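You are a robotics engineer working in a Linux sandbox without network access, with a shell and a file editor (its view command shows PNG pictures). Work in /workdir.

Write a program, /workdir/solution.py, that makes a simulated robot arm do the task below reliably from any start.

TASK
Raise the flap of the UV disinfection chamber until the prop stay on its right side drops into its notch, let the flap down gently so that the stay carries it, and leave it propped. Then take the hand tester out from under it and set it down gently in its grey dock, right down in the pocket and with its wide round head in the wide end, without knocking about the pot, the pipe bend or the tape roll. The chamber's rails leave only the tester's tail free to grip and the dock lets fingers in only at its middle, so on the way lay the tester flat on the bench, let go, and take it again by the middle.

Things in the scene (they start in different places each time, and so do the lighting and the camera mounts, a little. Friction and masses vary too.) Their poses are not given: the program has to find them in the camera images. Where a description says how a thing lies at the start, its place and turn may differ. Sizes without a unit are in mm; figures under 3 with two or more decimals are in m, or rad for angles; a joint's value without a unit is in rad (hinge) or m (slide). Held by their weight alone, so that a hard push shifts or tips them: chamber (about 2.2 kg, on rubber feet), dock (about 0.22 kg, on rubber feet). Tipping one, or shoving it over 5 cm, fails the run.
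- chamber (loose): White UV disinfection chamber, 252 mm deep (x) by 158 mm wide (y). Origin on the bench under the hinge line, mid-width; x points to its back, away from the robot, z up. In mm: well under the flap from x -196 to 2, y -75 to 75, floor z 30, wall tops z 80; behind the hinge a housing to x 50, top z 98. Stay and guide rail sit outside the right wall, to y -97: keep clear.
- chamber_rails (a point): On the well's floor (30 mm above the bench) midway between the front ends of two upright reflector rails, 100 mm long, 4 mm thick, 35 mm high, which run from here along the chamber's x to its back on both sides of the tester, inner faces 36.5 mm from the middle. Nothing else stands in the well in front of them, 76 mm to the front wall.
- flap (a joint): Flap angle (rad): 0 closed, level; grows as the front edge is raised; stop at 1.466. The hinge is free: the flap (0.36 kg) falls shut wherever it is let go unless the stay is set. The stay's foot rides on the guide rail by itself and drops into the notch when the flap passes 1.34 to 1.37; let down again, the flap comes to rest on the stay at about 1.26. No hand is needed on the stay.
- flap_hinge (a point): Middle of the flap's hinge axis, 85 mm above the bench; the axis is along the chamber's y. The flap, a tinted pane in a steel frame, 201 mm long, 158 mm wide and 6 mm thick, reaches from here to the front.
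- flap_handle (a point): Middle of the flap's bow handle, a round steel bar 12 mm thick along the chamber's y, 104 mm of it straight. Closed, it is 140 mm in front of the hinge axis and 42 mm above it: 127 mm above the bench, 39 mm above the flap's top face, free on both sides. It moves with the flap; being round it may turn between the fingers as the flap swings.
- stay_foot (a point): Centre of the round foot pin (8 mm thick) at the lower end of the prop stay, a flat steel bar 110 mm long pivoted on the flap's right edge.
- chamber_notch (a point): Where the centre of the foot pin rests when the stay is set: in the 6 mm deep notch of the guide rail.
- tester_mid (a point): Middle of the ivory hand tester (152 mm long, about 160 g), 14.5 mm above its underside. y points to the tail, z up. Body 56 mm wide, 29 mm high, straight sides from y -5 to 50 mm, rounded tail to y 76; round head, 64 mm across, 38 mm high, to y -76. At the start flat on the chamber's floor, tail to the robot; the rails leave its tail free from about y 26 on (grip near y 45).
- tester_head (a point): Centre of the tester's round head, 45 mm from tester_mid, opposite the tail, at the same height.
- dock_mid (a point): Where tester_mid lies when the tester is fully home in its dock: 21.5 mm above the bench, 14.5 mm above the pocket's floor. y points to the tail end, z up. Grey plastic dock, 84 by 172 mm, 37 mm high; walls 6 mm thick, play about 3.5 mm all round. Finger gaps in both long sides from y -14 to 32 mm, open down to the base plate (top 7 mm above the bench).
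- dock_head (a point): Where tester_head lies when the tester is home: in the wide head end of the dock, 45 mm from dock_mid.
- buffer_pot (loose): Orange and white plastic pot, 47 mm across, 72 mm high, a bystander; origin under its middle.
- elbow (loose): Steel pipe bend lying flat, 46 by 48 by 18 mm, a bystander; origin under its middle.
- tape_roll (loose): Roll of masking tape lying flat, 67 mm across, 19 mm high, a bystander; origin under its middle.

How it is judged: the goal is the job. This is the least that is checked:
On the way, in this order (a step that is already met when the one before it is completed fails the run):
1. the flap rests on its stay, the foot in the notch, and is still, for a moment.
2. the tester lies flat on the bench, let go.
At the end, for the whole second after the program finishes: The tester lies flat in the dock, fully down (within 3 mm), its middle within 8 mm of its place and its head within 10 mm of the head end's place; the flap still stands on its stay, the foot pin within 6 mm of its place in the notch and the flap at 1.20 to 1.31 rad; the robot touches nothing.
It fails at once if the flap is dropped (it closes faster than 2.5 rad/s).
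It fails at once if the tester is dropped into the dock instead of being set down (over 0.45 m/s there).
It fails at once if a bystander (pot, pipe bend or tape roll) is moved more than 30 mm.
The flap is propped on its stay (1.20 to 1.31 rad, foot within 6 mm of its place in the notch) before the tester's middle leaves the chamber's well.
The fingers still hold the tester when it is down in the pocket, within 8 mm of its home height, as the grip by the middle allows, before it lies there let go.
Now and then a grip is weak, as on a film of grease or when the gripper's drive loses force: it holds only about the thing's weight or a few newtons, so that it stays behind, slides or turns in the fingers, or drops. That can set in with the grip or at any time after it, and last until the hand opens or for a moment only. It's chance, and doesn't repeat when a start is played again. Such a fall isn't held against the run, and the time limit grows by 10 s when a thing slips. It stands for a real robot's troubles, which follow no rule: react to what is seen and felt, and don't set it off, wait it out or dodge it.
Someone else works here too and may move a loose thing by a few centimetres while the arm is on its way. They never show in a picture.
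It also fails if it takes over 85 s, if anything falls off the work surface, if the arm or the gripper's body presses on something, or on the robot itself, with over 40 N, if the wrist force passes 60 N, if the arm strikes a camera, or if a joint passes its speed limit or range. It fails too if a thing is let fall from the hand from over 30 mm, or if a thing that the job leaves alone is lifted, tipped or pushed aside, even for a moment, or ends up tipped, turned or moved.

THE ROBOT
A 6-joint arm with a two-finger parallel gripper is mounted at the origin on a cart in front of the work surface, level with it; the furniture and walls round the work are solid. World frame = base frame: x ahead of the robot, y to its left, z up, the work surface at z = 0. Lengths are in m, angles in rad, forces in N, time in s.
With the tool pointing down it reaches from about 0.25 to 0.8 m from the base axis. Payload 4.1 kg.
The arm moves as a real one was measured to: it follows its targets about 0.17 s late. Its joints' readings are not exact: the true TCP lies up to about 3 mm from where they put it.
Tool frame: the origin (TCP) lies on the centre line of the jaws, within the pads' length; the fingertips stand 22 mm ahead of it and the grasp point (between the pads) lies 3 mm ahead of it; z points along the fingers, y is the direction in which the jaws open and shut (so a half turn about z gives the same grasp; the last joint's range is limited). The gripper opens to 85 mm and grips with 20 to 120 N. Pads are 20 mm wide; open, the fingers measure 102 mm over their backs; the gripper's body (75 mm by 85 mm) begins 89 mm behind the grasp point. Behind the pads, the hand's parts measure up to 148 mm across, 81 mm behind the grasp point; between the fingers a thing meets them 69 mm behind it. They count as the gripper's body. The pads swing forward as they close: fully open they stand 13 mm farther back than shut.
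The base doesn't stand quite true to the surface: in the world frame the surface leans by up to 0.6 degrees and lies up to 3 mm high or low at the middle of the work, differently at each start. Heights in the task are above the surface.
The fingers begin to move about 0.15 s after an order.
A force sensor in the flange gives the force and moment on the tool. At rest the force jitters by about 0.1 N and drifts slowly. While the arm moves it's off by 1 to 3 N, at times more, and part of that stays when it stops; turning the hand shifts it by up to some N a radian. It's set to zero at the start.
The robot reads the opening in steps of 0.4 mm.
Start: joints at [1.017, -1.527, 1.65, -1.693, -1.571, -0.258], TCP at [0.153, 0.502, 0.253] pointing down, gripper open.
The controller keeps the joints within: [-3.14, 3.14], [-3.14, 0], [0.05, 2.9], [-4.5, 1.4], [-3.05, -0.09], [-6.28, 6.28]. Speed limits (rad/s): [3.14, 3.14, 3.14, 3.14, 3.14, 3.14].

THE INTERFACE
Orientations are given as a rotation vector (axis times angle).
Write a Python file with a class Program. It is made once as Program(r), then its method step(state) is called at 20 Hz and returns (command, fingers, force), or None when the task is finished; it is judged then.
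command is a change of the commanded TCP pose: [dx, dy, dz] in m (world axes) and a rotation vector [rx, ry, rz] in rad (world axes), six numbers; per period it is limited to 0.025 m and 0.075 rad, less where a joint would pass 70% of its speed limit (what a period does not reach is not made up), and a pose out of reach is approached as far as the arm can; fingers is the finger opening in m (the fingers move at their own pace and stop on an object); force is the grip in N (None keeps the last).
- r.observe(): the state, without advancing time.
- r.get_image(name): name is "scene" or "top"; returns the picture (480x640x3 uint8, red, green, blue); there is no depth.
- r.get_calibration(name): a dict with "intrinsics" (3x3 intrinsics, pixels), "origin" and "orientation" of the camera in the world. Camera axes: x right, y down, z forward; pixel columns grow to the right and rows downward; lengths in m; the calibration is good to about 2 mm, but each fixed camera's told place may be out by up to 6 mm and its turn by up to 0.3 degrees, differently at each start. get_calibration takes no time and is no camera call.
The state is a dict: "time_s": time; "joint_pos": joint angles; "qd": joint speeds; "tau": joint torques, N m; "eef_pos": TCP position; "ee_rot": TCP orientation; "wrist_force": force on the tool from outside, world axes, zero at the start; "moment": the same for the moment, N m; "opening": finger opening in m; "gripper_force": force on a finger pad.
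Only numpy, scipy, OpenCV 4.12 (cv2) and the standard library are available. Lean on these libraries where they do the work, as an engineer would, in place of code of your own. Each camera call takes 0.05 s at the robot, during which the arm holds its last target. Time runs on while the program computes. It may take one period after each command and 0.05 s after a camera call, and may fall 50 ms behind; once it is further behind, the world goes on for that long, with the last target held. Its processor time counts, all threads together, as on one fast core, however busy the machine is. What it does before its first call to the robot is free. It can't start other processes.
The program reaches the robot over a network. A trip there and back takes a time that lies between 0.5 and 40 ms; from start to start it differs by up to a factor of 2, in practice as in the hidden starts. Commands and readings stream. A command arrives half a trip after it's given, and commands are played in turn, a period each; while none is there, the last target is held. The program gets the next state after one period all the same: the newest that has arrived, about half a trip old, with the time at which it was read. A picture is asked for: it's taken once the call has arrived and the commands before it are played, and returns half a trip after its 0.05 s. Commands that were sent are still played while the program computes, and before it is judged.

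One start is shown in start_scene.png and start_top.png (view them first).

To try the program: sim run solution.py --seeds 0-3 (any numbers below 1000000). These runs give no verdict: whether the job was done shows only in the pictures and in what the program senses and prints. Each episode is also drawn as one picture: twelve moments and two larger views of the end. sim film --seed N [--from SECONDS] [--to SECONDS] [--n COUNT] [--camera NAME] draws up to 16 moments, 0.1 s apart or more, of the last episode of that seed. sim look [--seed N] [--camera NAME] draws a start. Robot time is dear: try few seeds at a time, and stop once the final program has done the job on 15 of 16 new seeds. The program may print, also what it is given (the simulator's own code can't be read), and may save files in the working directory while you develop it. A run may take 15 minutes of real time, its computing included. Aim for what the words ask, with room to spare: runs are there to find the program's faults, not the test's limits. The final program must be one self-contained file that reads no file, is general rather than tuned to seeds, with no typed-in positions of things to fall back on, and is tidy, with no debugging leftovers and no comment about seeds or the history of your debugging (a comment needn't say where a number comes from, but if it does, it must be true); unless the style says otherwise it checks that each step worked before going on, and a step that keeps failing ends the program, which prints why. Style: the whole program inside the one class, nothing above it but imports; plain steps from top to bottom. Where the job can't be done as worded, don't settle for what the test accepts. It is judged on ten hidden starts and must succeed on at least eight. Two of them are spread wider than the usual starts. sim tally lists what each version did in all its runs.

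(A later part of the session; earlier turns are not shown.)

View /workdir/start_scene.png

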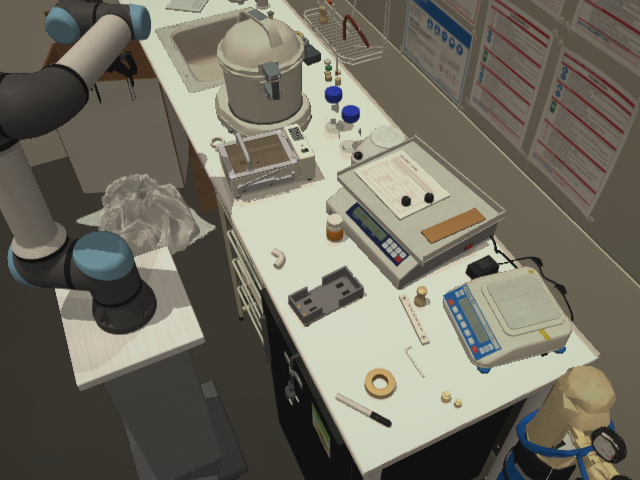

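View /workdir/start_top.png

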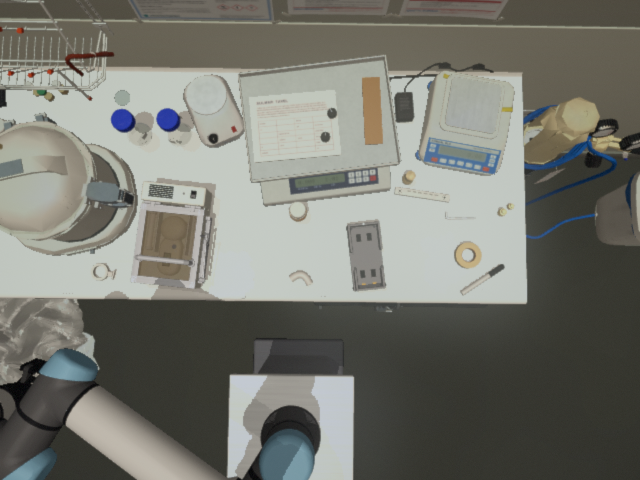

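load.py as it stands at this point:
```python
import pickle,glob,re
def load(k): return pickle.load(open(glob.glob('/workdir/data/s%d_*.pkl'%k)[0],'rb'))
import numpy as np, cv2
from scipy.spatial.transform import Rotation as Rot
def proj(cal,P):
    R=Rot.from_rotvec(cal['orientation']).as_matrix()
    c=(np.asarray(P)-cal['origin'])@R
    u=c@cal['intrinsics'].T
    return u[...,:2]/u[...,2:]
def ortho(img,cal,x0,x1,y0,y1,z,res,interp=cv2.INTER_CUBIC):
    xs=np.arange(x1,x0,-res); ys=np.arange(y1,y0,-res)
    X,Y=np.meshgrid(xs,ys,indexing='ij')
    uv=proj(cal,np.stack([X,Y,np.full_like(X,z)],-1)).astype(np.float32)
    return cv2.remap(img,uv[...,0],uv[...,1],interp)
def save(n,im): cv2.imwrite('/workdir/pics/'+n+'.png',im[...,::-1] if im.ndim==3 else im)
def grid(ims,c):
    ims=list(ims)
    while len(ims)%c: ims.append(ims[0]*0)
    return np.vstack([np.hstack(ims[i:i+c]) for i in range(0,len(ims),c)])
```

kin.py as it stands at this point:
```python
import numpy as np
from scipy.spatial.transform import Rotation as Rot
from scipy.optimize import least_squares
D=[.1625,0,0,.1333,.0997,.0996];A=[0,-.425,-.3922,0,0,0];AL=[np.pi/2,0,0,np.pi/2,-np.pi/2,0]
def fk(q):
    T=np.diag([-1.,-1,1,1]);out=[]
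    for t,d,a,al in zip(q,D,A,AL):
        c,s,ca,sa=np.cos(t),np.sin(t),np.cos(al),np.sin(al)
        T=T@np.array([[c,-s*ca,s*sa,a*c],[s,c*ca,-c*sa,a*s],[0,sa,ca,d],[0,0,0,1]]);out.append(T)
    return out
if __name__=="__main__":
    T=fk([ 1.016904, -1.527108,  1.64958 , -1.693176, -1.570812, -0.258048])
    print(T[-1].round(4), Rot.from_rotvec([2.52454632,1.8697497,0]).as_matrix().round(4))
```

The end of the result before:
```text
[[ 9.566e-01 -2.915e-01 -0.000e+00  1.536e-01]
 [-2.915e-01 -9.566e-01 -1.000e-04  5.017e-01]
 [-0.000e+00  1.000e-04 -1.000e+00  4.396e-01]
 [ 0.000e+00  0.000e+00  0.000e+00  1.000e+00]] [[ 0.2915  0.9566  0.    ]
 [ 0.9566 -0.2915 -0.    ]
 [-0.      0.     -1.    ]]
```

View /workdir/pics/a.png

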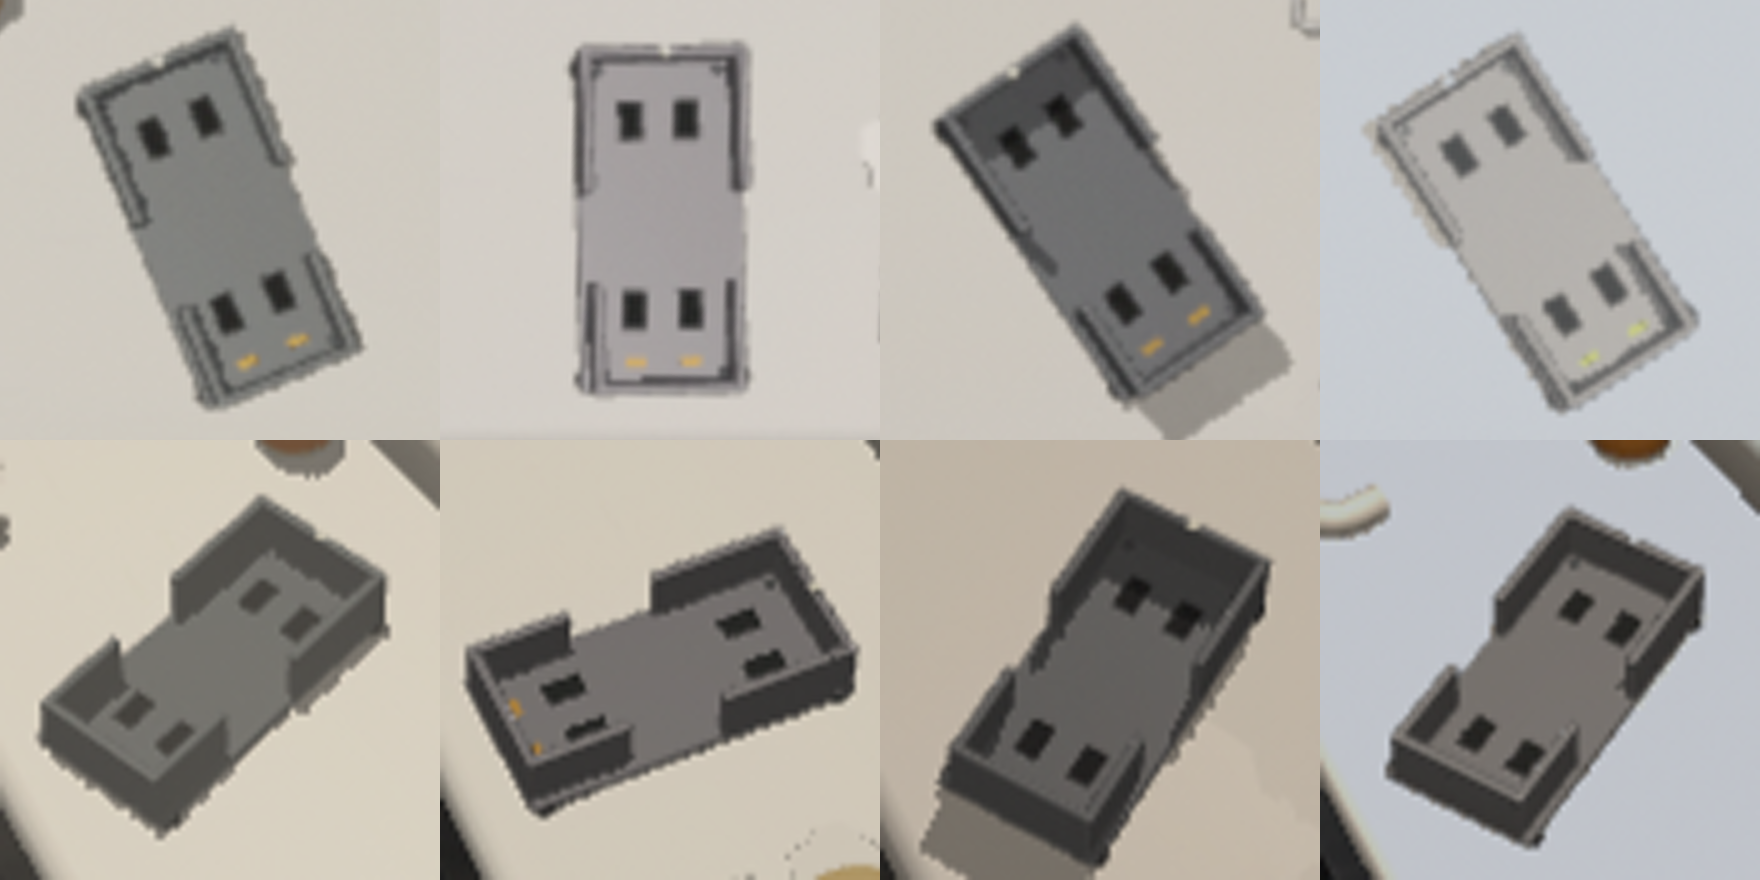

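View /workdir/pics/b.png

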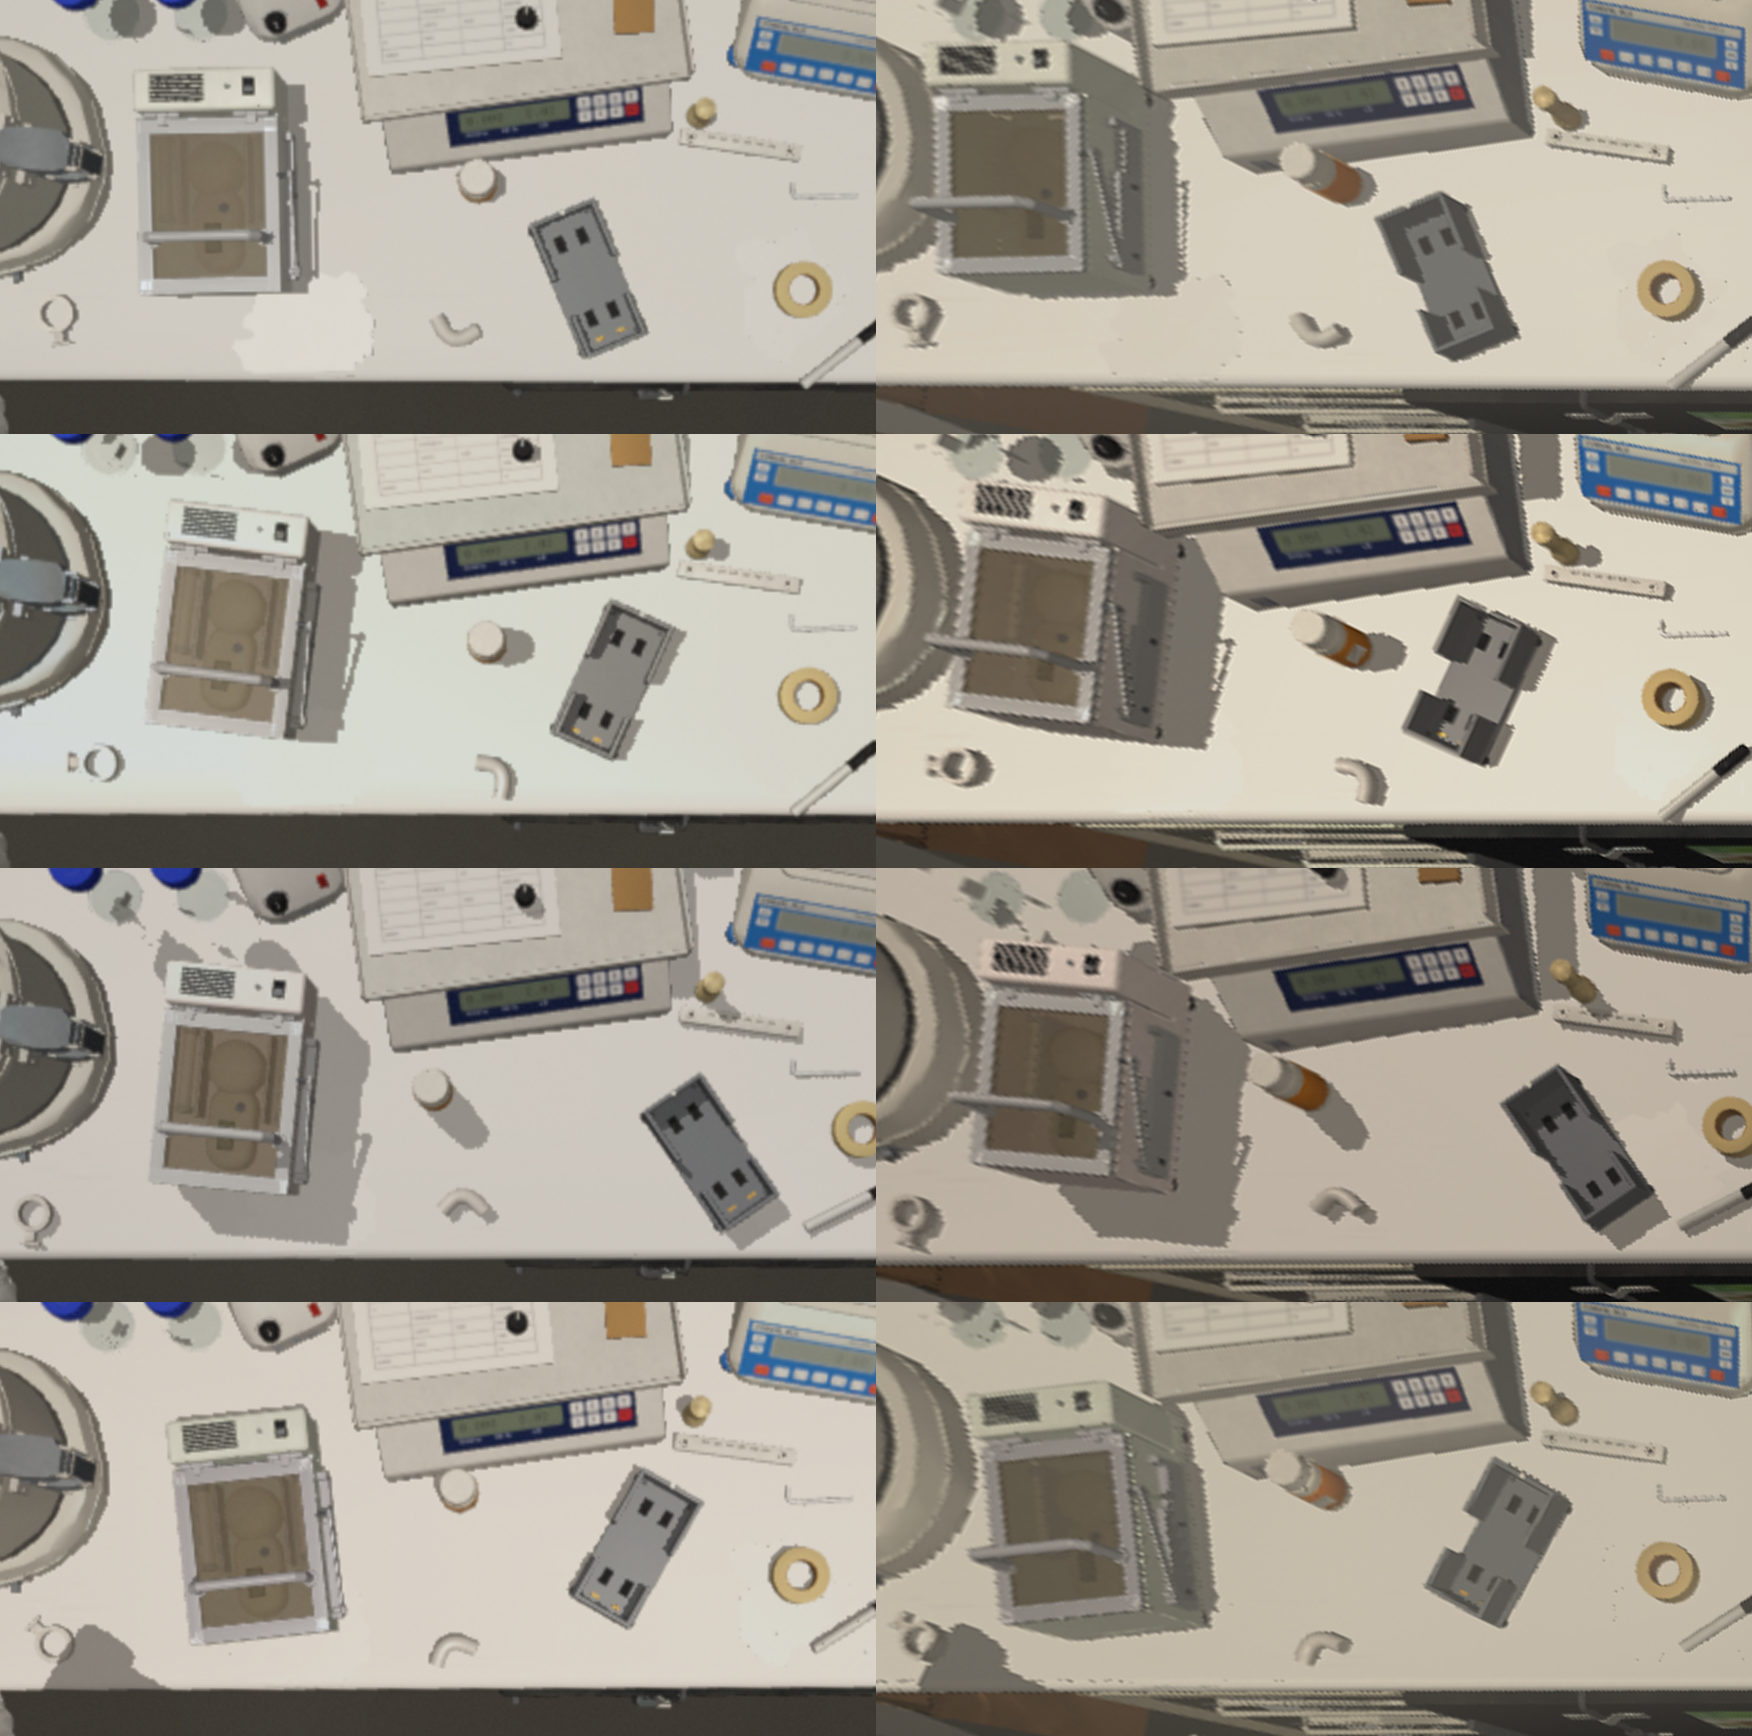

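```bash
cd /workdir; cat > t1.py <<'E'
from load import *
for cam in ('top','scene'):
  for name,box,z in (('scale',(.63,.72,-.25,.0),.04),('bal',(.70,.80,-.58,-.38),.04),('autocl',(.5,.7,.43,.55),.05)):
    out=[]
    for k in range(16):
        d=load(k); g=cv2.cvtColor(ortho(d[cam],d[cam+'_cal'],*box,z,0.001),cv2.COLOR_RGB2GRAY).astype(np.float32)
        if k==0: ref=g
        (dx,dy),_=cv2.phaseCorrelate(cv2.GaussianBlur(ref,(0,0),1),cv2.GaussianBlur(g,(0,0),1),cv2.createHanningWindow(g.shape[::-1],cv2.CV_32F))
        out.append((-dy,-dx))
    out=np.array(out); out-=np.median(out,0)
    print(cam,name); print(out.T.round(1))
from kin import *
def ik(p,R,q0):
    def f(q):
        T=fk(q)[-1]; Rt=T[:3,:3]@np.array([[0,1,0],[-1,0,0],[0,0,1.]])
        return np.r_[T[:3,3]+.1864*T[:3,2]-p,0.3*Rot.from_matrix(Rt@R.T).as_rotvec()]
    s=least_squares(f,q0); return s.x,np.abs(s.fun).max()
T=fk([ 1.016904, -1.527108,  1.64958 , -1.693176, -1.570812, -0.258048])[-1]; print(T[:3,:3]@np.array([[0,1,0],[-1,0,0],[0,0,1.]]))
for hx,hy,yaw in ((.645,.27,0),(.67,.29,0),(.69,.31,.2),(.69,.25,-.25)):
  for tilt in (10,15,20,25,30):
    Rz=Rot.from_euler('z',yaw).as_matrix()
    p=np.array([hx,hy,0])+Rz@[.02,-.025,.23]
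    R=Rz@Rot.from_euler('y',np.radians(tilt)).as_matrix()@np.array([[0,1,0],[1,0,0],[0,0,-1.]])
    q,e=ik(p,R,[.2,-1,1,-1.5,-1.57,-1]); print(hx,hy,tilt,q.round(2),round(e,4))
E
python3 t1.py
```

```text
top scale
[[ 3.8 -4.7  5.4 -0.3 -5.8 -2.   2.1  2.4 -0.1  8.4  0.1 -7.6  0.7 -0.9
   4.2 -1.2]
 [-1.9  6.1 -0.  -5.7  0.  -1.5 -2.3 -1.2 -3.3  1.6  1.7 -1.6  2.4  5.9
   0.3  3.2]]
top bal
[[  0.7  -7.    1.8  -0.5 -10.4   0.4   1.3   1.4  -2.6   1.5   0.2  -2.3
   -0.3  -0.2   1.7  -3.9]
 [ -1.8   9.3   1.7  -6.5   1.9  -0.3  -2.5  -0.1  -2.5 -20.8   3.2  -5.8
    2.    5.5   0.1   5.7]]
top autocl
[[ 4.3 -7.3  5.1 -5.2 -7.   1.5 -1.7 -3.2  1.4 10.5 -0.1 -8.3  0.8 -3.7
   3.8  0.1]
 [-0.2  5.6  0.8 -6.1 -0.7 -2.9 -0.2  0.3 -4.5 -0.4  0.9 -2.3  1.7  6.5
   0.2  6.9]]
scene scale
[[  0.7   1.8  -2.6  -2.5  -6.9  -3.7   3.8  -3.2   6.1  -1.    6.4 -11.
    0.8  -0.2   0.2   0.5]
 [  4.4   0.1   6.6  -3.7   1.2  -4.2   4.4  -0.2  -3.9   6.1   6.3  -6.4
   -4.1   8.6  -0.1  -3.1]]
scene bal
[[-0.4  1.9 -1.8 -0.  -2.2 -1.1  5.1 -3.4  9.2  0.5  6.3 -1.4  4.5  3.5
   0.  -1. ]
 [ 0.1 -0.1  5.1 -1.9  1.3 -3.7  2.2 -0.8 -2.1  5.3  3.9  4.2 -2.   8.3
  -1.5 -4.6]]
scene autocl
[[  0.6   0.5  -3.1  -2.1 -11.3   0.1  -0.2  -4.6   3.7   1.   -0.1   5.1
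    0.6  -6.1  -0.4   0.7]
 [  7.9  -6.2   7.3  -1.5  -6.7  10.7   1.5  -1.5 -15.1   6.1   3.9  15.4
   -6.5   2.5  -3.9  -4.6]]
[[ 2.91547598e-01  9.56556322e-01 -3.52342347e-05]
 [ 9.56556318e-01 -2.91547600e-01 -8.67665552e-05]
 [-9.32695534e-05 -8.40694904e-06 -9.99999996e-01]]
0.645 0.27 10 [ 0.15 -0.93  0.86 -1.33 -1.54 -1.42] 0.0
0.645 0.27 15 [ 0.15 -0.85  0.71 -1.18 -1.53 -1.43] 0.0
0.645 0.27 20 [ 0.14 -0.74  0.53 -1.01 -1.52 -1.44] 0.0
0.645 0.27 25 [ 0.14 -0.6   0.26 -0.8  -1.51 -1.44] 0.0
0.645 0.27 30 [ 0.13 -0.46  0.   -0.61 -1.5  -1.45] 0.0072
0.67 0.29 10 [ 0.17 -0.83  0.69 -1.26 -1.54 -1.4 ] 0.0
0.67 0.29 15 [ 0.17 -0.72  0.49 -1.08 -1.53 -1.41] 0.0
0.67 0.29 20 [ 0.16 -0.54  0.13 -0.82 -1.52 -1.42] 0.0
0.67 0.29 25 [ 0.15 -0.46 -0.   -0.71 -1.5  -1.43] 0.0096
0.67 0.29 30 [ 0.15 -0.45 -0.   -0.67 -1.48 -1.44] 0.0203
0.69 0.31 10 [ 0.21 -0.68  0.42 -1.14 -1.57 -1.56] 0.0
0.69 0.31 15 [ 0.21 -0.47  0.   -0.85 -1.57 -1.56] 0.0033
0.69 0.31 20 [ 0.2  -0.46  0.   -0.81 -1.56 -1.57] 0.0145
0.69 0.31 25 [ 0.2  -0.45 -0.   -0.77 -1.56 -1.57] 0.0254
0.69 0.31 30 [ 0.2  -0.44  0.   -0.73 -1.55 -1.57] 0.0365
0.69 0.25 10 [ 0.1  -0.85  0.73 -1.29 -1.51 -1.23] 0.0
0.69 0.25 15 [ 0.09 -0.76  0.57 -1.13 -1.48 -1.24] 0.0
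0.69 0.25 20 [ 0.08 -0.63  0.33 -0.94 -1.46 -1.26] 0.0
0.69 0.25 25 [ 0.07 -0.46  0.   -0.71 -1.43 -1.28] 0.0045
0.69 0.25 30 [ 0.05 -0.45  0.   -0.66 -1.41 -1.3 ] 0.0144
```

```bash
cd /workdir; cat > vis.py <<'E'
from load import *
from scipy.optimize import least_squares
from scipy.ndimage import map_coordinates
def outline(corners,z,sign,closed=True,step=5):
    c=np.array(corners,float); rows=[]
    for a,b in zip(c,np.roll(c,-1,0)) if closed else zip(c,c[1:]):
        L=np.linalg.norm(b-a); n=max(1,round(L/step)); t=(b-a)/L
        for s in (np.arange(n)+.5)/n: rows.append([*(a+s*(b-a))/1000,z/1000,t[1],-t[0],0,sign])
    return np.array(rows)
def box(x0,x1,y0,y1,z,sign,step=5): return outline([(x0,y0),(x1,y0),(x1,y1),(x0,y1)],z,sign,step=step)
def place(m,pose):
    R=Rot.from_euler('z',pose[2]).as_matrix(); return m[:,:3]@R.T+[pose[0],pose[1],0], m[:,3:6]@R.T
def lum(img): return np.log(img.astype(np.float32).mean(2)+15)
def search(img,cal,m,bx,yaws,res=.002):
    z=m[:,2].mean(); g=cv2.GaussianBlur(ortho(lum(img),cal,*bx,z,res,cv2.INTER_LINEAR),(0,0),1)
    gx,gy=np.gradient(g); G=np.dstack([-gx,-gy]); G/=np.linalg.norm(G,axis=2,keepdims=True)+.02
    h=int(np.linalg.norm(m[:,:2],axis=1).max()/res)+2; G=cv2.copyMakeBorder(G,h,h,h,h,cv2.BORDER_CONSTANT)
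    best=(-1,)
    for a in yaws:
        P,N=place(m,(0,0,a)); T=np.zeros((2*h+1,2*h+1,2),np.float32); ij=np.round(h-P[:,:2]/res).astype(int)
        np.add.at(T,(ij[:,0],ij[:,1]),N[:,:2]*m[:,6:])
        _,s,_,(j,i)=cv2.minMaxLoc(cv2.matchTemplate(G,T,cv2.TM_CCORR))
        best=max(best,(s/len(m),bx[1]-i*res,bx[3]-j*res,a))
    return np.array(best[1:]),best[0]
def refine(img,cal,m,pose):
    g=lum(img)
    for reach in (3,2,1.5,1.5):
        P,N=place(m,pose); uv=proj(cal,P); t=proj(cal,P+1e-3*np.cross([0,0,1],N))-uv; t/=np.linalg.norm(t,axis=1,keepdims=True)
        n=np.c_[-t[:,1],t[:,0]]; s=np.arange(-reach,reach+.01,.125)
        def at(o): q=uv[:,None]+n[:,None]*(s+o)[:,None]; return map_coordinates(g,[q[...,1],q[...,0]],order=1)
        d=(at(.7)-at(-.7))*m[:,6:]; k=d.argmax(1); ok=(d.max(1)>.04)&(k>0)&(k<len(s)-1); e=uv+n*s[k,None]
        f=lambda p:((proj(cal,place(m,p)[0])-e)*n).sum(1)[ok]
        pose=least_squares(f,pose,loss='cauchy',f_scale=.4,x_scale=[.001,.001,.01]).x
    return pose,(np.abs(f(pose))<.7).sum()/len(m)
def local(img,cal,pose,x0,x1,y0,y1,z,res=.0005):
    X,Y=np.meshgrid(np.arange(x1,x0,-res),np.arange(y1,y0,-res),indexing='ij')
    P=np.stack([X,Y,np.full_like(X,z)],-1)@Rot.from_euler('z',pose[2]).as_matrix().T+[pose[0],pose[1],0]
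    uv=proj(cal,P).astype(np.float32); return cv2.remap(img,uv[...,0],uv[...,1],cv2.INTER_CUBIC)
def ticks(im,x1,y1,res=.0005,step=.02):
    im=np.ascontiguousarray(im.astype(np.uint8))
    for v in np.arange(-.3,.3,step):
        i=int(round((x1-v)/res)); j=int(round((y1-v)/res))
        cv2.line(im,(0,i),(8,i),(255,0,0)); cv2.putText(im,'%d'%round(v*1000),(9,i+4),0,.35,(255,0,0))
        cv2.line(im,(j,0),(j,8),(255,0,0)); cv2.putText(im,'%d'%round(v*1000),(j-10,20),0,.35,(255,0,0))
    return im
E
cat > t2.py <<'E'
from vis import *
import time
pane=box(-183,-22,-64,64,88,1)
dock=np.vstack([box(x-6,x+6,y-10,y+10,7,1,4) for x in(-14,14) for y in(-48,47)]+[outline([(42,-14),(42,-86),(-42,-86),(-42,-14)][::-1],30,1,False),outline([(42,32),(42,86),(-42,86),(-42,32)],30,1,False)])
A={};res={}
for k in range(16):
    d=load(k); row=[]
    for name,m,yaws in (('ch',pane,np.arange(-.5,.5,.05)),('dock',dock,np.arange(0.6,2.6,.07))):
        t=time.time();p,s=search(d['top'],d['top_cal'],m,(.3,.8,-.55,.5),yaws);t=time.time()-t
        p,q=refine(d['top'],d['top_cal'],m,p)
        p2,s2=search(d['scene'],d['scene_cal'],m[:72] if name=='dock' else m,(p[0]-.2,p[0]+.2,p[1]-.2,p[1]+.2),[p[2]])
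        p2,q2=refine(d['scene'],d['scene_cal'],m[:64] if name=='dock' else m,p2)
        print(k,name,p.round(4),round(s,2),round(q,2),((p2-p)*1000).round(1),round(q2,2),round(t,2))
        res[k,name]=p,p2
        for c,pp in (('top',p),('scene',p2)):
            A.setdefault((name,c),[]).append(local(d[c],d[c+'_cal'],pp,*((-.23,.08,-.13,.13,.088) if name=='ch' else (-.07,.07,-.11,.11,.007))))
pickle.dump(res,open('res.pkl','wb'))
save('a',np.hstack([ticks(np.mean(A['ch',c],0),.08,.13) for c in('top','scene')]))
save('b',cv2.resize(np.hstack([ticks(np.mean(A['dock',c],0),.07,.11) for c in('top','scene')]),None,fx=2,fy=2))
E
python3 t2.py
```

View /workdir/pics/a.png

View /workdir/pics/b.png

```text
0 ch [0.6468 0.2808 0.0245] 0.8 0.96 [-1.5 11.1 -7.2] 0.94 0.3
0 dock [ 0.4645 -0.1538  1.954 ] 0.82 0.64 [-0.6  7.7 14.1] 0.94 0.43
1 ch [0.6505 0.2791 0.0712] 0.77 0.96 [ 6.5 -5.  -1.7] 0.94 0.27
1 dock [ 0.4763 -0.2836  1.6575] 0.81 0.4 [ 14.   -7.1 -47.2] 0.89 0.4
2 ch [ 0.6401  0.2473 -0.1223] 0.8 0.95 [-6.5  9.1  0.6] 0.95 0.28
2 dock [ 0.5048 -0.1826  1.1432] 0.76 0.72 [-5.8  6.3 -2.3] 0.75 0.42
3 ch [ 0.6448  0.2407 -0.0346] 0.8 0.97 [-2.  -0.6  6.1] 0.94 0.28
3 dock [ 0.4572 -0.235   1.6026] 0.84 0.63 [-1.   1.2  3.5] 0.91 0.42
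4 ch [ 0.6215  0.2366 -0.1896] 0.82 0.96 [-2.9  3.2  5.7] 0.96 0.28
4 dock [ 0.4846 -0.2095  1.5569] 0.81 0.48 [  2.2   1.3 -10.7] 0.89 0.43
5 ch [ 0.605   0.2474 -0.0202] 0.8 0.97 [-2.5 -0.1  1. ] 0.95 0.28
5 dock [ 0.4696 -0.1607  1.2456] 0.81 0.64 [10.  23.1  7.6] 0.59 0.43
6 ch [0.5826 0.2438 0.031 ] 0.79 0.97 [ 2.7  9.1 -4.3] 0.95 0.27
6 dock [ 0.4482 -0.2801  2.0269] 0.81 0.61 [  3.7   7.1 -34.3] 1.0 0.41
7 ch [0.6241 0.2425 0.0246] 0.82 0.94 [-1.8  2.8 -7.8] 0.96 0.28
7 dock [ 0.4756 -0.213   2.0357] 0.85 0.59 [ -5.6   0.5 -18. ] 1.0 0.42
8 ch [ 0.6101  0.2363 -0.0205] 0.81 0.94 [ 6.4 -2.1  9. ] 0.94 0.29
8 dock [ 0.4864 -0.1798  1.2989] 0.81 0.52 [13.6 -2.2  1.5] 0.78 0.43
9 ch [0.6592 0.2766 0.0201] 0.8 0.88 [-8.5  7.8 -4.2] 0.92 0.28
9 dock [ 0.5021 -0.2373  1.0444] 0.78 0.53 [-2.4  1.8  1.4] 0.77 0.44
10 ch [ 0.6022  0.2584 -0.0632] 0.77 0.96 [ 6.4  9.8 -4.6] 0.95 0.28
10 dock [ 0.4916 -0.1479  1.3721] 0.8 0.74 [ 7.6  5.7 -0.9] 0.75 0.45
11 ch [ 0.6128  0.2488 -0.0934] 0.82 0.89 [-2.6 -6.4  4.8] 0.93 0.29
11 dock [ 0.4594 -0.2974  2.1746] 0.81 0.48 [-0.2 -2.8 -6. ] 1.0 0.44
12 ch [ 0.5859  0.291  -0.0041] 0.82 0.97 [ -0.1 -10.2   9.3] 0.9 0.29
12 dock [ 0.4822 -0.0948  1.6181] 0.83 0.64 [ 3.  -7.8  2.4] 0.77 0.44
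13 ch [0.5955 0.241  0.1044] 0.81 0.93 [1.3 3.3 2.7] 0.94 0.31
13 dock [ 0.5001 -0.2076  1.057 ] 0.8 0.51 [ 6.1 -0.4 -4.4] 0.75 0.43
14 ch [ 0.5842  0.3026 -0.0364] 0.82 0.96 [-3.4 -0.6 -1.5] 0.96 0.28
14 dock [ 0.4886 -0.1841  1.9409] 0.82 0.69 [-3.4 -0.9  1.6] 0.97 0.42
15 ch [0.5734 0.2991 0.1027] 0.8 0.97 [ 4.9 -2.5 -6.1] 0.93 0.27
15 dock [ 0.4591 -0.1368  2.1413] 0.8 0.76 [ 2.8 -5.4  2.9] 1.0 0.43
```

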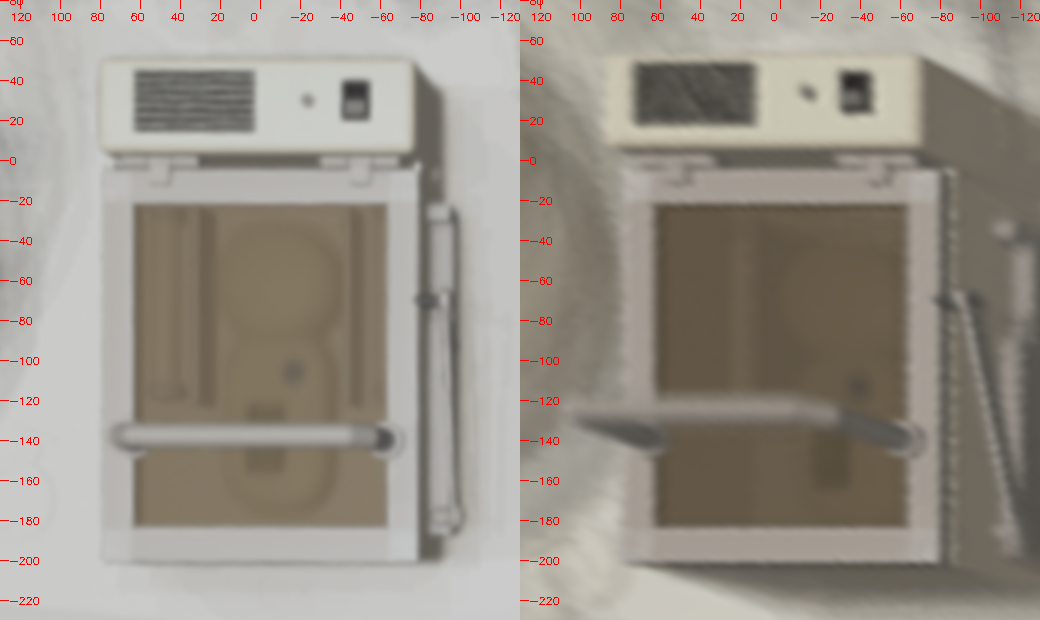

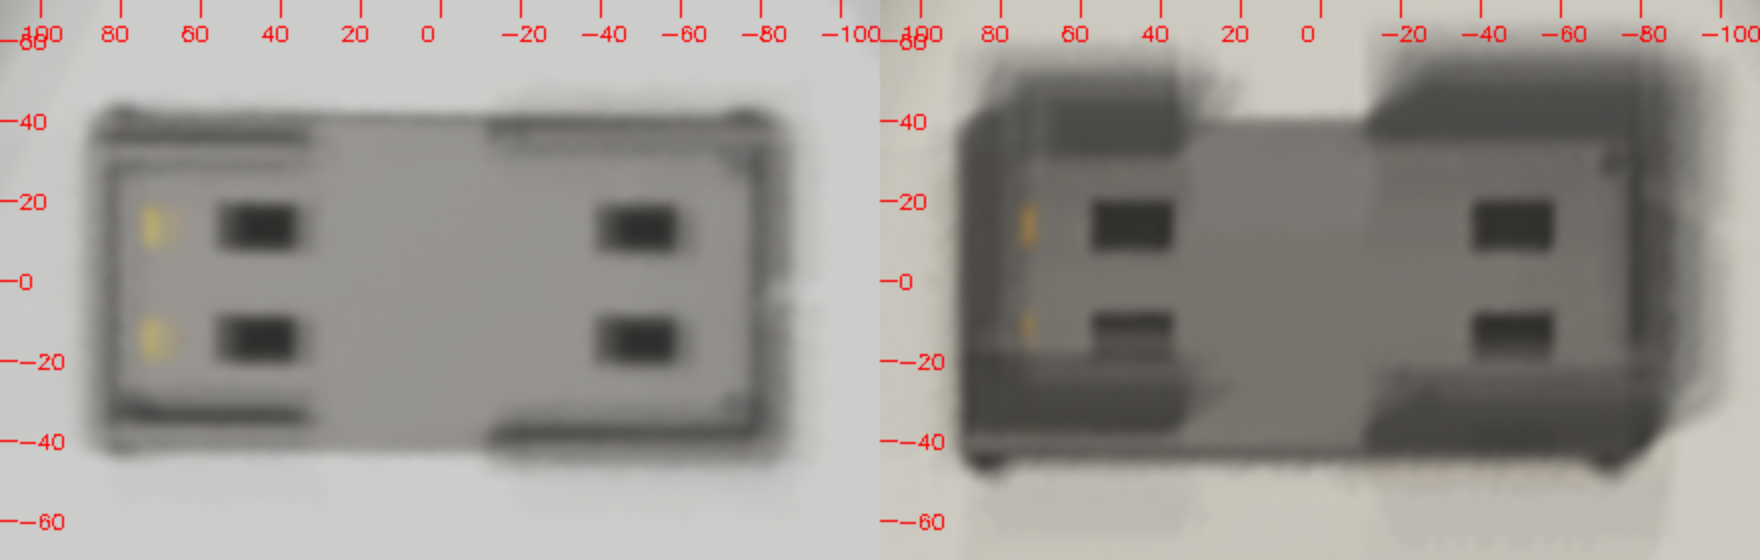

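```bash
cd /workdir; mkdir -p logs; cat > ex1.py <<'E'
import sys,os; sys.path.insert(0,'/workdir')
import pickle
import numpy as np, cv2
from scipy.spatial.transform import Rotation as Rot
E
sed -n '/^def proj/,/^def save/p' load.py | head -n -1 >> ex1.py; sed -n '2,/^def local/p' vis.py | head -n -1 >> ex1.py
cat >> ex1.py <<'E'
class Program:
    def __init__(s,r):
        s.r=r; s.log=[]; s.pics=[]; s.gen=s.run(); s.tag=''; s.w=.085; s.F=20
    def step(s,st):
        s.st=st; c=next(s.gen,None)
        s.log.append(dict(st,tag=s.tag,cp=s.p.copy(),w=s.w))
        if c is None: pickle.dump((s.log,s.pics),open('/workdir/logs/ex_%.4f.pkl'%s.r.get_calibration('top')['origin'][0],'wb'))
        return c
    def snap(s,tag):
        d={n:s.r.get_image(n) for n in('top','scene')}; d.update({n+'_cal':s.r.get_calibration(n) for n in('top','scene')}); d['state']=s.st; d['tag']=tag; s.pics.append(d); return d
    def send(s,p,R):
        c=np.r_[p-s.p,(R*s.R.inv()).as_rotvec()]; s.p,s.R=np.array(p),R
        yield c,s.w,s.F
    def wait(s,t):
        for _ in range(round(t*20)): yield from s.send(s.p,s.R)
    def move(s,p,R=None,v=.25):
        R=s.R if R is None else R; p0,R0=s.p,s.R; rv=(R*R0.inv()).as_rotvec()
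        n=int(20*max(np.linalg.norm(p-p0)/v,np.linalg.norm(rv)/.8,.4))+1
        for i in range(1,n+1):
            u=.5-.5*np.cos(np.pi*i/n); yield from s.send(p0+u*(p-p0),Rot.from_rotvec(u*rv)*R0)
    def touch(s,d,v,lim):
        f0=s.st['wrist_force'].copy()
        for i in range(int(d/v*20)):
            if s.st['wrist_force'][2]-f0[2]>lim: print('touch',s.st['eef_pos']); break
            yield from s.send(s.p-[0,0,v/20],s.R)
        yield from s.wait(.5)
    def run(s):
        s.p=s.st['eef_pos'].copy(); s.R=Rot.from_rotvec(s.st['ee_rot'])
        d=s.snap('start'); pane=box(-183,-22,-63,63,88,1)
        p,_=search(d['top'],d['top_cal'],pane,(.3,.8,-.0,.5),np.arange(-.5,.5,.05)); p,q=refine(d['top'],d['top_cal'],pane,p); print(p,q)
        C=Rot.from_euler('z',p[2]); o=np.array([p[0],p[1],0]); down=Rot.from_matrix([[0,1,0],[1,0,0],[0,0,-1]])
        def hand(tilt): return C*Rot.from_euler('y',tilt)*Rot.from_euler('x',.35)*down
        def bar(a): return o+C.apply([0,-.015,.085])+(C*Rot.from_euler('y',a)).apply([-.140,0,.042])
        R=hand(0); s.w=.05; s.tag='go'
        yield from s.move(bar(0)+[0,0,.06],R); yield from s.wait(.4); s.snap('hover')
        s.tag='down'; yield from s.move(bar(0)-R.apply([0,0,.005]),v=.08); yield from s.wait(.4); s.snap('at')
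        s.tag='close'; f0=s.st['wrist_force'].copy(); ax=C.apply([1,0,0])
        for i in range(50):
            s.w=max(0,s.w-.0015); f=(s.st['wrist_force']-f0)@ax
            yield from s.send(s.p+ax*np.sign(f)*max(abs(f)-1,0)*.00003,s.R)
        s.snap('closed'); off=s.p+R.apply([0,0,.005])-bar(0); print('off',off); o=o+off
        def arc(a0,a1,T):
            for u in np.linspace(0,1,int(T*20))[1:]:
                a=a0+(a1-a0)*(.5-.5*np.cos(np.pi*u)); R=hand(.28*min(1,a/1.2)); yield from s.send(bar(a)-R.apply([0,0,.005]),R)
        s.tag='swing'; yield from arc(0,1.41,4); yield from s.wait(.5); s.snap('top')
        s.tag='lower'; yield from arc(1.41,1.255,2); yield from s.wait(.5); s.snap('low')
        s.tag='open'; s.w=.028; yield from s.wait(.7)
        s.tag='back'; yield from s.move(s.p-s.R.apply([0,0,.05]),v=.1)
        yield from s.move(np.array([s.p[0],s.p[1],.34])); 
        G=C*Rot.from_euler('z',-np.pi/2)*down
        yield from s.move(o+C.apply([-.25,0,.34]),C*down); s.w=.085
        yield from s.move(o+C.apply([-.25,0,.17]),G); yield from s.wait(.4); s.snap('front')
        yield from s.move(o+C.apply([-.142,0,.12]),G); yield from s.wait(.4); s.snap('hover2')
        s.tag='down2'; yield from s.move(o+C.apply([-.142,0,.052]),v=.08); yield from s.wait(.3)
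        s.tag='touch'; yield from s.touch(.025,.015,4); yield from s.move(s.st['eef_pos']+[0,0,.014]); yield from s.wait(.3); s.snap('at2')
        s.tag='close2'; f0=s.st['wrist_force'].copy(); ax=C.apply([0,1,0])
        for i in range(40):
            s.w=max(0,s.w-.0015); f=(s.st['wrist_force']-f0)@ax
            yield from s.send(s.p+ax*np.sign(f)*max(abs(f)-1,0)*.00003,s.R)
        s.F=80; yield from s.wait(.4); z=s.p[2]
        s.tag='lift'; yield from s.move(s.p+[0,0,.02],v=.05); yield from s.wait(.5); s.snap('lift')
        yield from s.move(s.p+C.apply([-.018,0,.02]),v=.05); yield from s.move(s.p+C.apply([-.015,0,.025]),v=.05); yield from s.wait(.5); s.snap('lift2')
        s.tag='carry'; yield from s.move(s.p+C.apply([-.07,0,.02]),v=.1); yield from s.wait(.5); s.snap('out')
        yield from s.move(np.array([.42,.09,s.p[2]]),Rot.from_euler('z',-np.pi/2)*down,v=.15); yield from s.wait(.5); s.snap('over')
        s.tag='lay'; yield from s.move(np.array([.42,.09,z-.018]),v=.08); yield from s.wait(.3); s.snap('near'); s.F=20; yield from s.touch(.025,.015,6)
        s.snap('laid'); s.w=.08; yield from s.wait(.6); s.tag='away'
        yield from s.move(s.p+[0,0,.1]); yield from s.wait(.4); s.snap('above')
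        yield from s.move(np.array([.28,.2,.2])); yield from s.wait(.4); s.snap('aside')
E
sim run ex1.py --seeds 0; ls pics logs
```

```text
seed 0: stopped at 34.43 s: the force at the wrist passed 60 N (34.43 s, 0.2 s of it while the program computed)
  peaks (forces smoothed over 0.04 s; joint_speed as a share of its limit): {'wrist_N': 61.31, 'joint_speed': 0.45}
  printed:
    [0.6469356  0.27980565 0.020368  ] 0.7982456140350878
    off [-0.00499654 -0.00010178  0.        ]
    touch [0.50007517 0.27699275 0.0452363 ]
    touch [0.41985116 0.09001876 0.02820479]
seed 0 drawn, picture: /workdir/pics/film_17_0.png
1 run
logs:

pics:
a.png
b.png
film_17_0.png
look_1.png
```

View /workdir/pics/film_17_0.png

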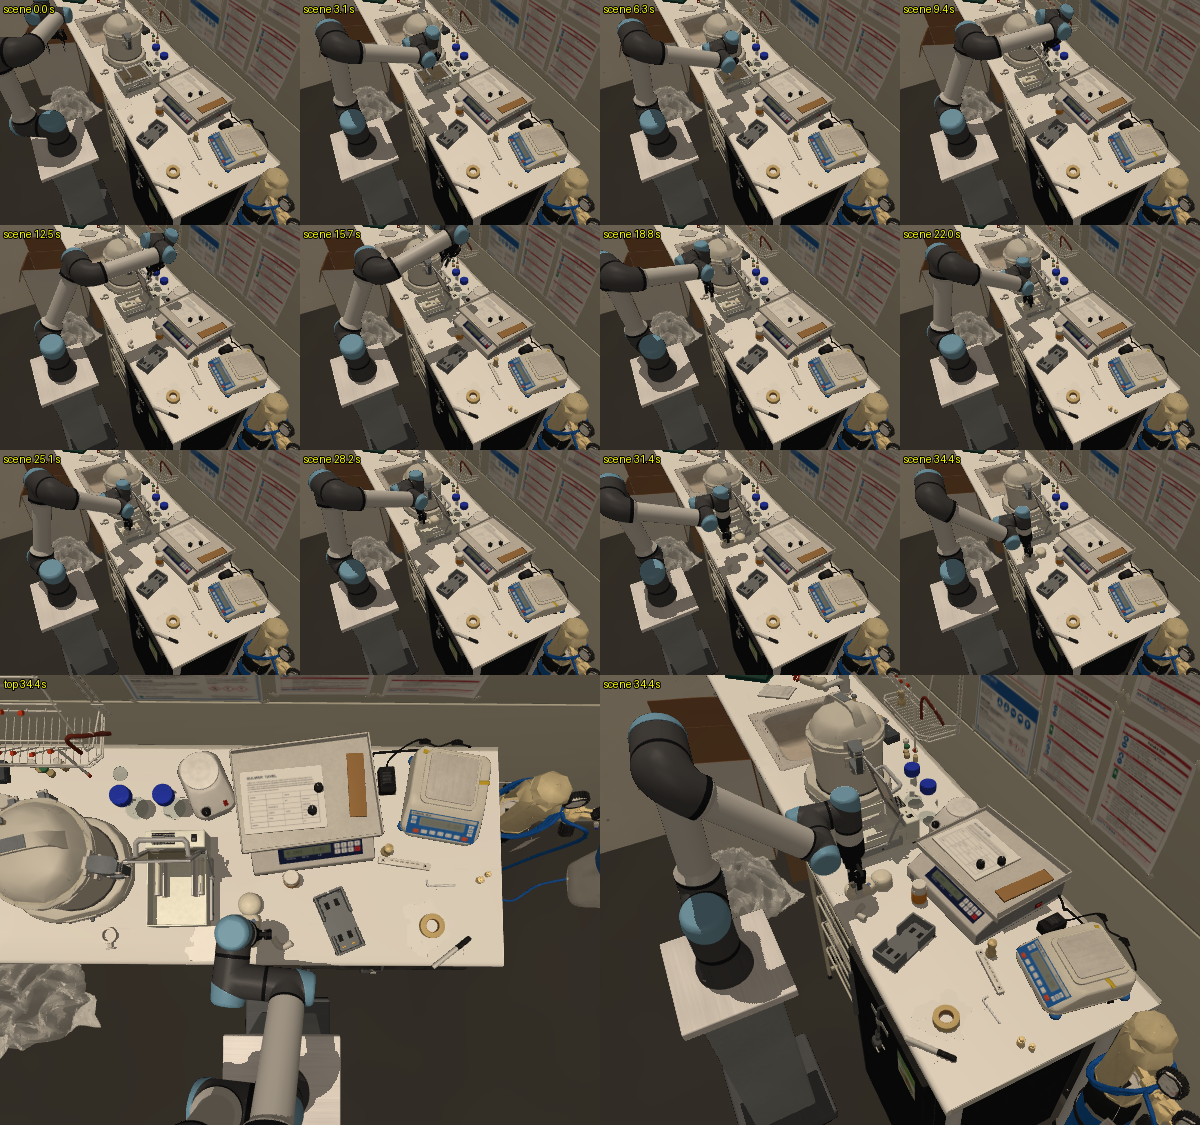

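```bash
cd /workdir; python3 - <<'E'
s=open('ex1.py').read()
s=s.replace("if c is None: pickle.dump((s.log,s.pics),open('/workdir/logs/ex_%.4f.pkl'%s.r.get_calibration('top')['origin'][0],'wb'))","pickle.dump(s.log[-1],s.f); s.f.flush()")
s=s.replace("s.r=r;","s.r=r; s.f=open('/workdir/logs/ex_%.4f.pkl'%r.get_calibration('top')['origin'][0],'wb');")
s=s.replace("s.pics.append(d)","pickle.dump(d,s.f)")
s=s.replace("print('touch',s.st['eef_pos']); break","print('touch',s.st['eef_pos']); s.zt=s.st['eef_pos'][2]; yield from s.send(np.r_[s.p[:2],s.zt+.0002],s.R); break")
s=s.replace("s.touch(.025,.015,4)","s.touch(.025,.008,3)").replace("s.touch(.025,.015,6)","s.touch(.025,.008,4)").replace("[0,0,.014]","[0,0,.012]")
open('ex1.py','w').write(s)
E
cat >> load.py <<'E'
def readlog(fn):
    L=[];P=[];f=open(fn,'rb')
    while True:
        try: d=pickle.load(f)
        except Exception: break
        (L if 'time_s' in d else P).append(d)
    return L,P
def plot(L,series,name,W=1800,H=220):
    t=np.array([l['time_s'] for l in L]); out=[]
    for lab,fn in series:
        v=np.array([np.atleast_1d(fn(l)) for l in L],float); im=np.full((H,W,3),255,np.uint8); lo,hi=v.min(),v.max()+1e-9
        X=(t-t[0])/(t[-1]-t[0])*(W-1)
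        for i in range(1,len(L)):
            if L[i].get('tag')!=L[i-1].get('tag'): cv2.line(im,(int(X[i]),0),(int(X[i]),H),(200,200,200)); cv2.putText(im,'%s %.1f'%(L[i]['tag'],t[i]),(int(X[i]),H-5-12*(i%3)),0,.35,(0,0,0))
        y0=int((hi-0)/(hi-lo)*(H-1)); cv2.line(im,(0,y0),(W,y0),(200,200,200))
        for c,col in zip(v.T,[(255,0,0),(0,160,0),(0,0,255)]): cv2.polylines(im,[np.c_[X,(hi-c)/(hi-lo)*(H-1)].astype(np.int32)],False,col)
        cv2.putText(im,'%s %.3f..%.3f'%(lab,lo,hi),(5,14),0,.5,(0,0,0)); im[-1]=0; out.append(im)
    save(name,np.vstack(out))
E
sim run ex1.py --seeds 0,11; ls logs
```

```text
seed 0: ran (40.35 s, 0.21 s of it while the program computed)
  peaks (forces smoothed over 0.04 s; joint_speed as a share of its limit): {'wrist_N': 41.25, 'joint_speed': 0.45}
  printed:
    [0.6469356  0.27980565 0.020368  ] 0.7982456140350878
    off [-0.00497456 -0.00010134  0.        ]
    touch [0.50001298 0.27686612 0.04545187]
    touch [0.41991523 0.0900311  0.02710291]
seed 11: ran (41.38 s, 0.21 s of it while the program computed)
  peaks (forces smoothed over 0.04 s; joint_speed as a share of its limit): {'wrist_N': 37.29, 'joint_speed': 0.38}
  printed:
    [ 0.61276     0.24921637 -0.09293378] 0.9649122807017544
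    off [ 0.00261685 -0.0002439   0.        ]
    touch [0.47408191 0.2622439  0.03639123]
    touch [0.41993755 0.08997414 0.01962145]
seed 0 drawn, picture: /workdir/pics/film_19_0.png
seed 11 drawn, picture: /workdir/pics/film_19_11.png
2 run
ex_0.3710.pkl
ex_0.3994.pkl
```

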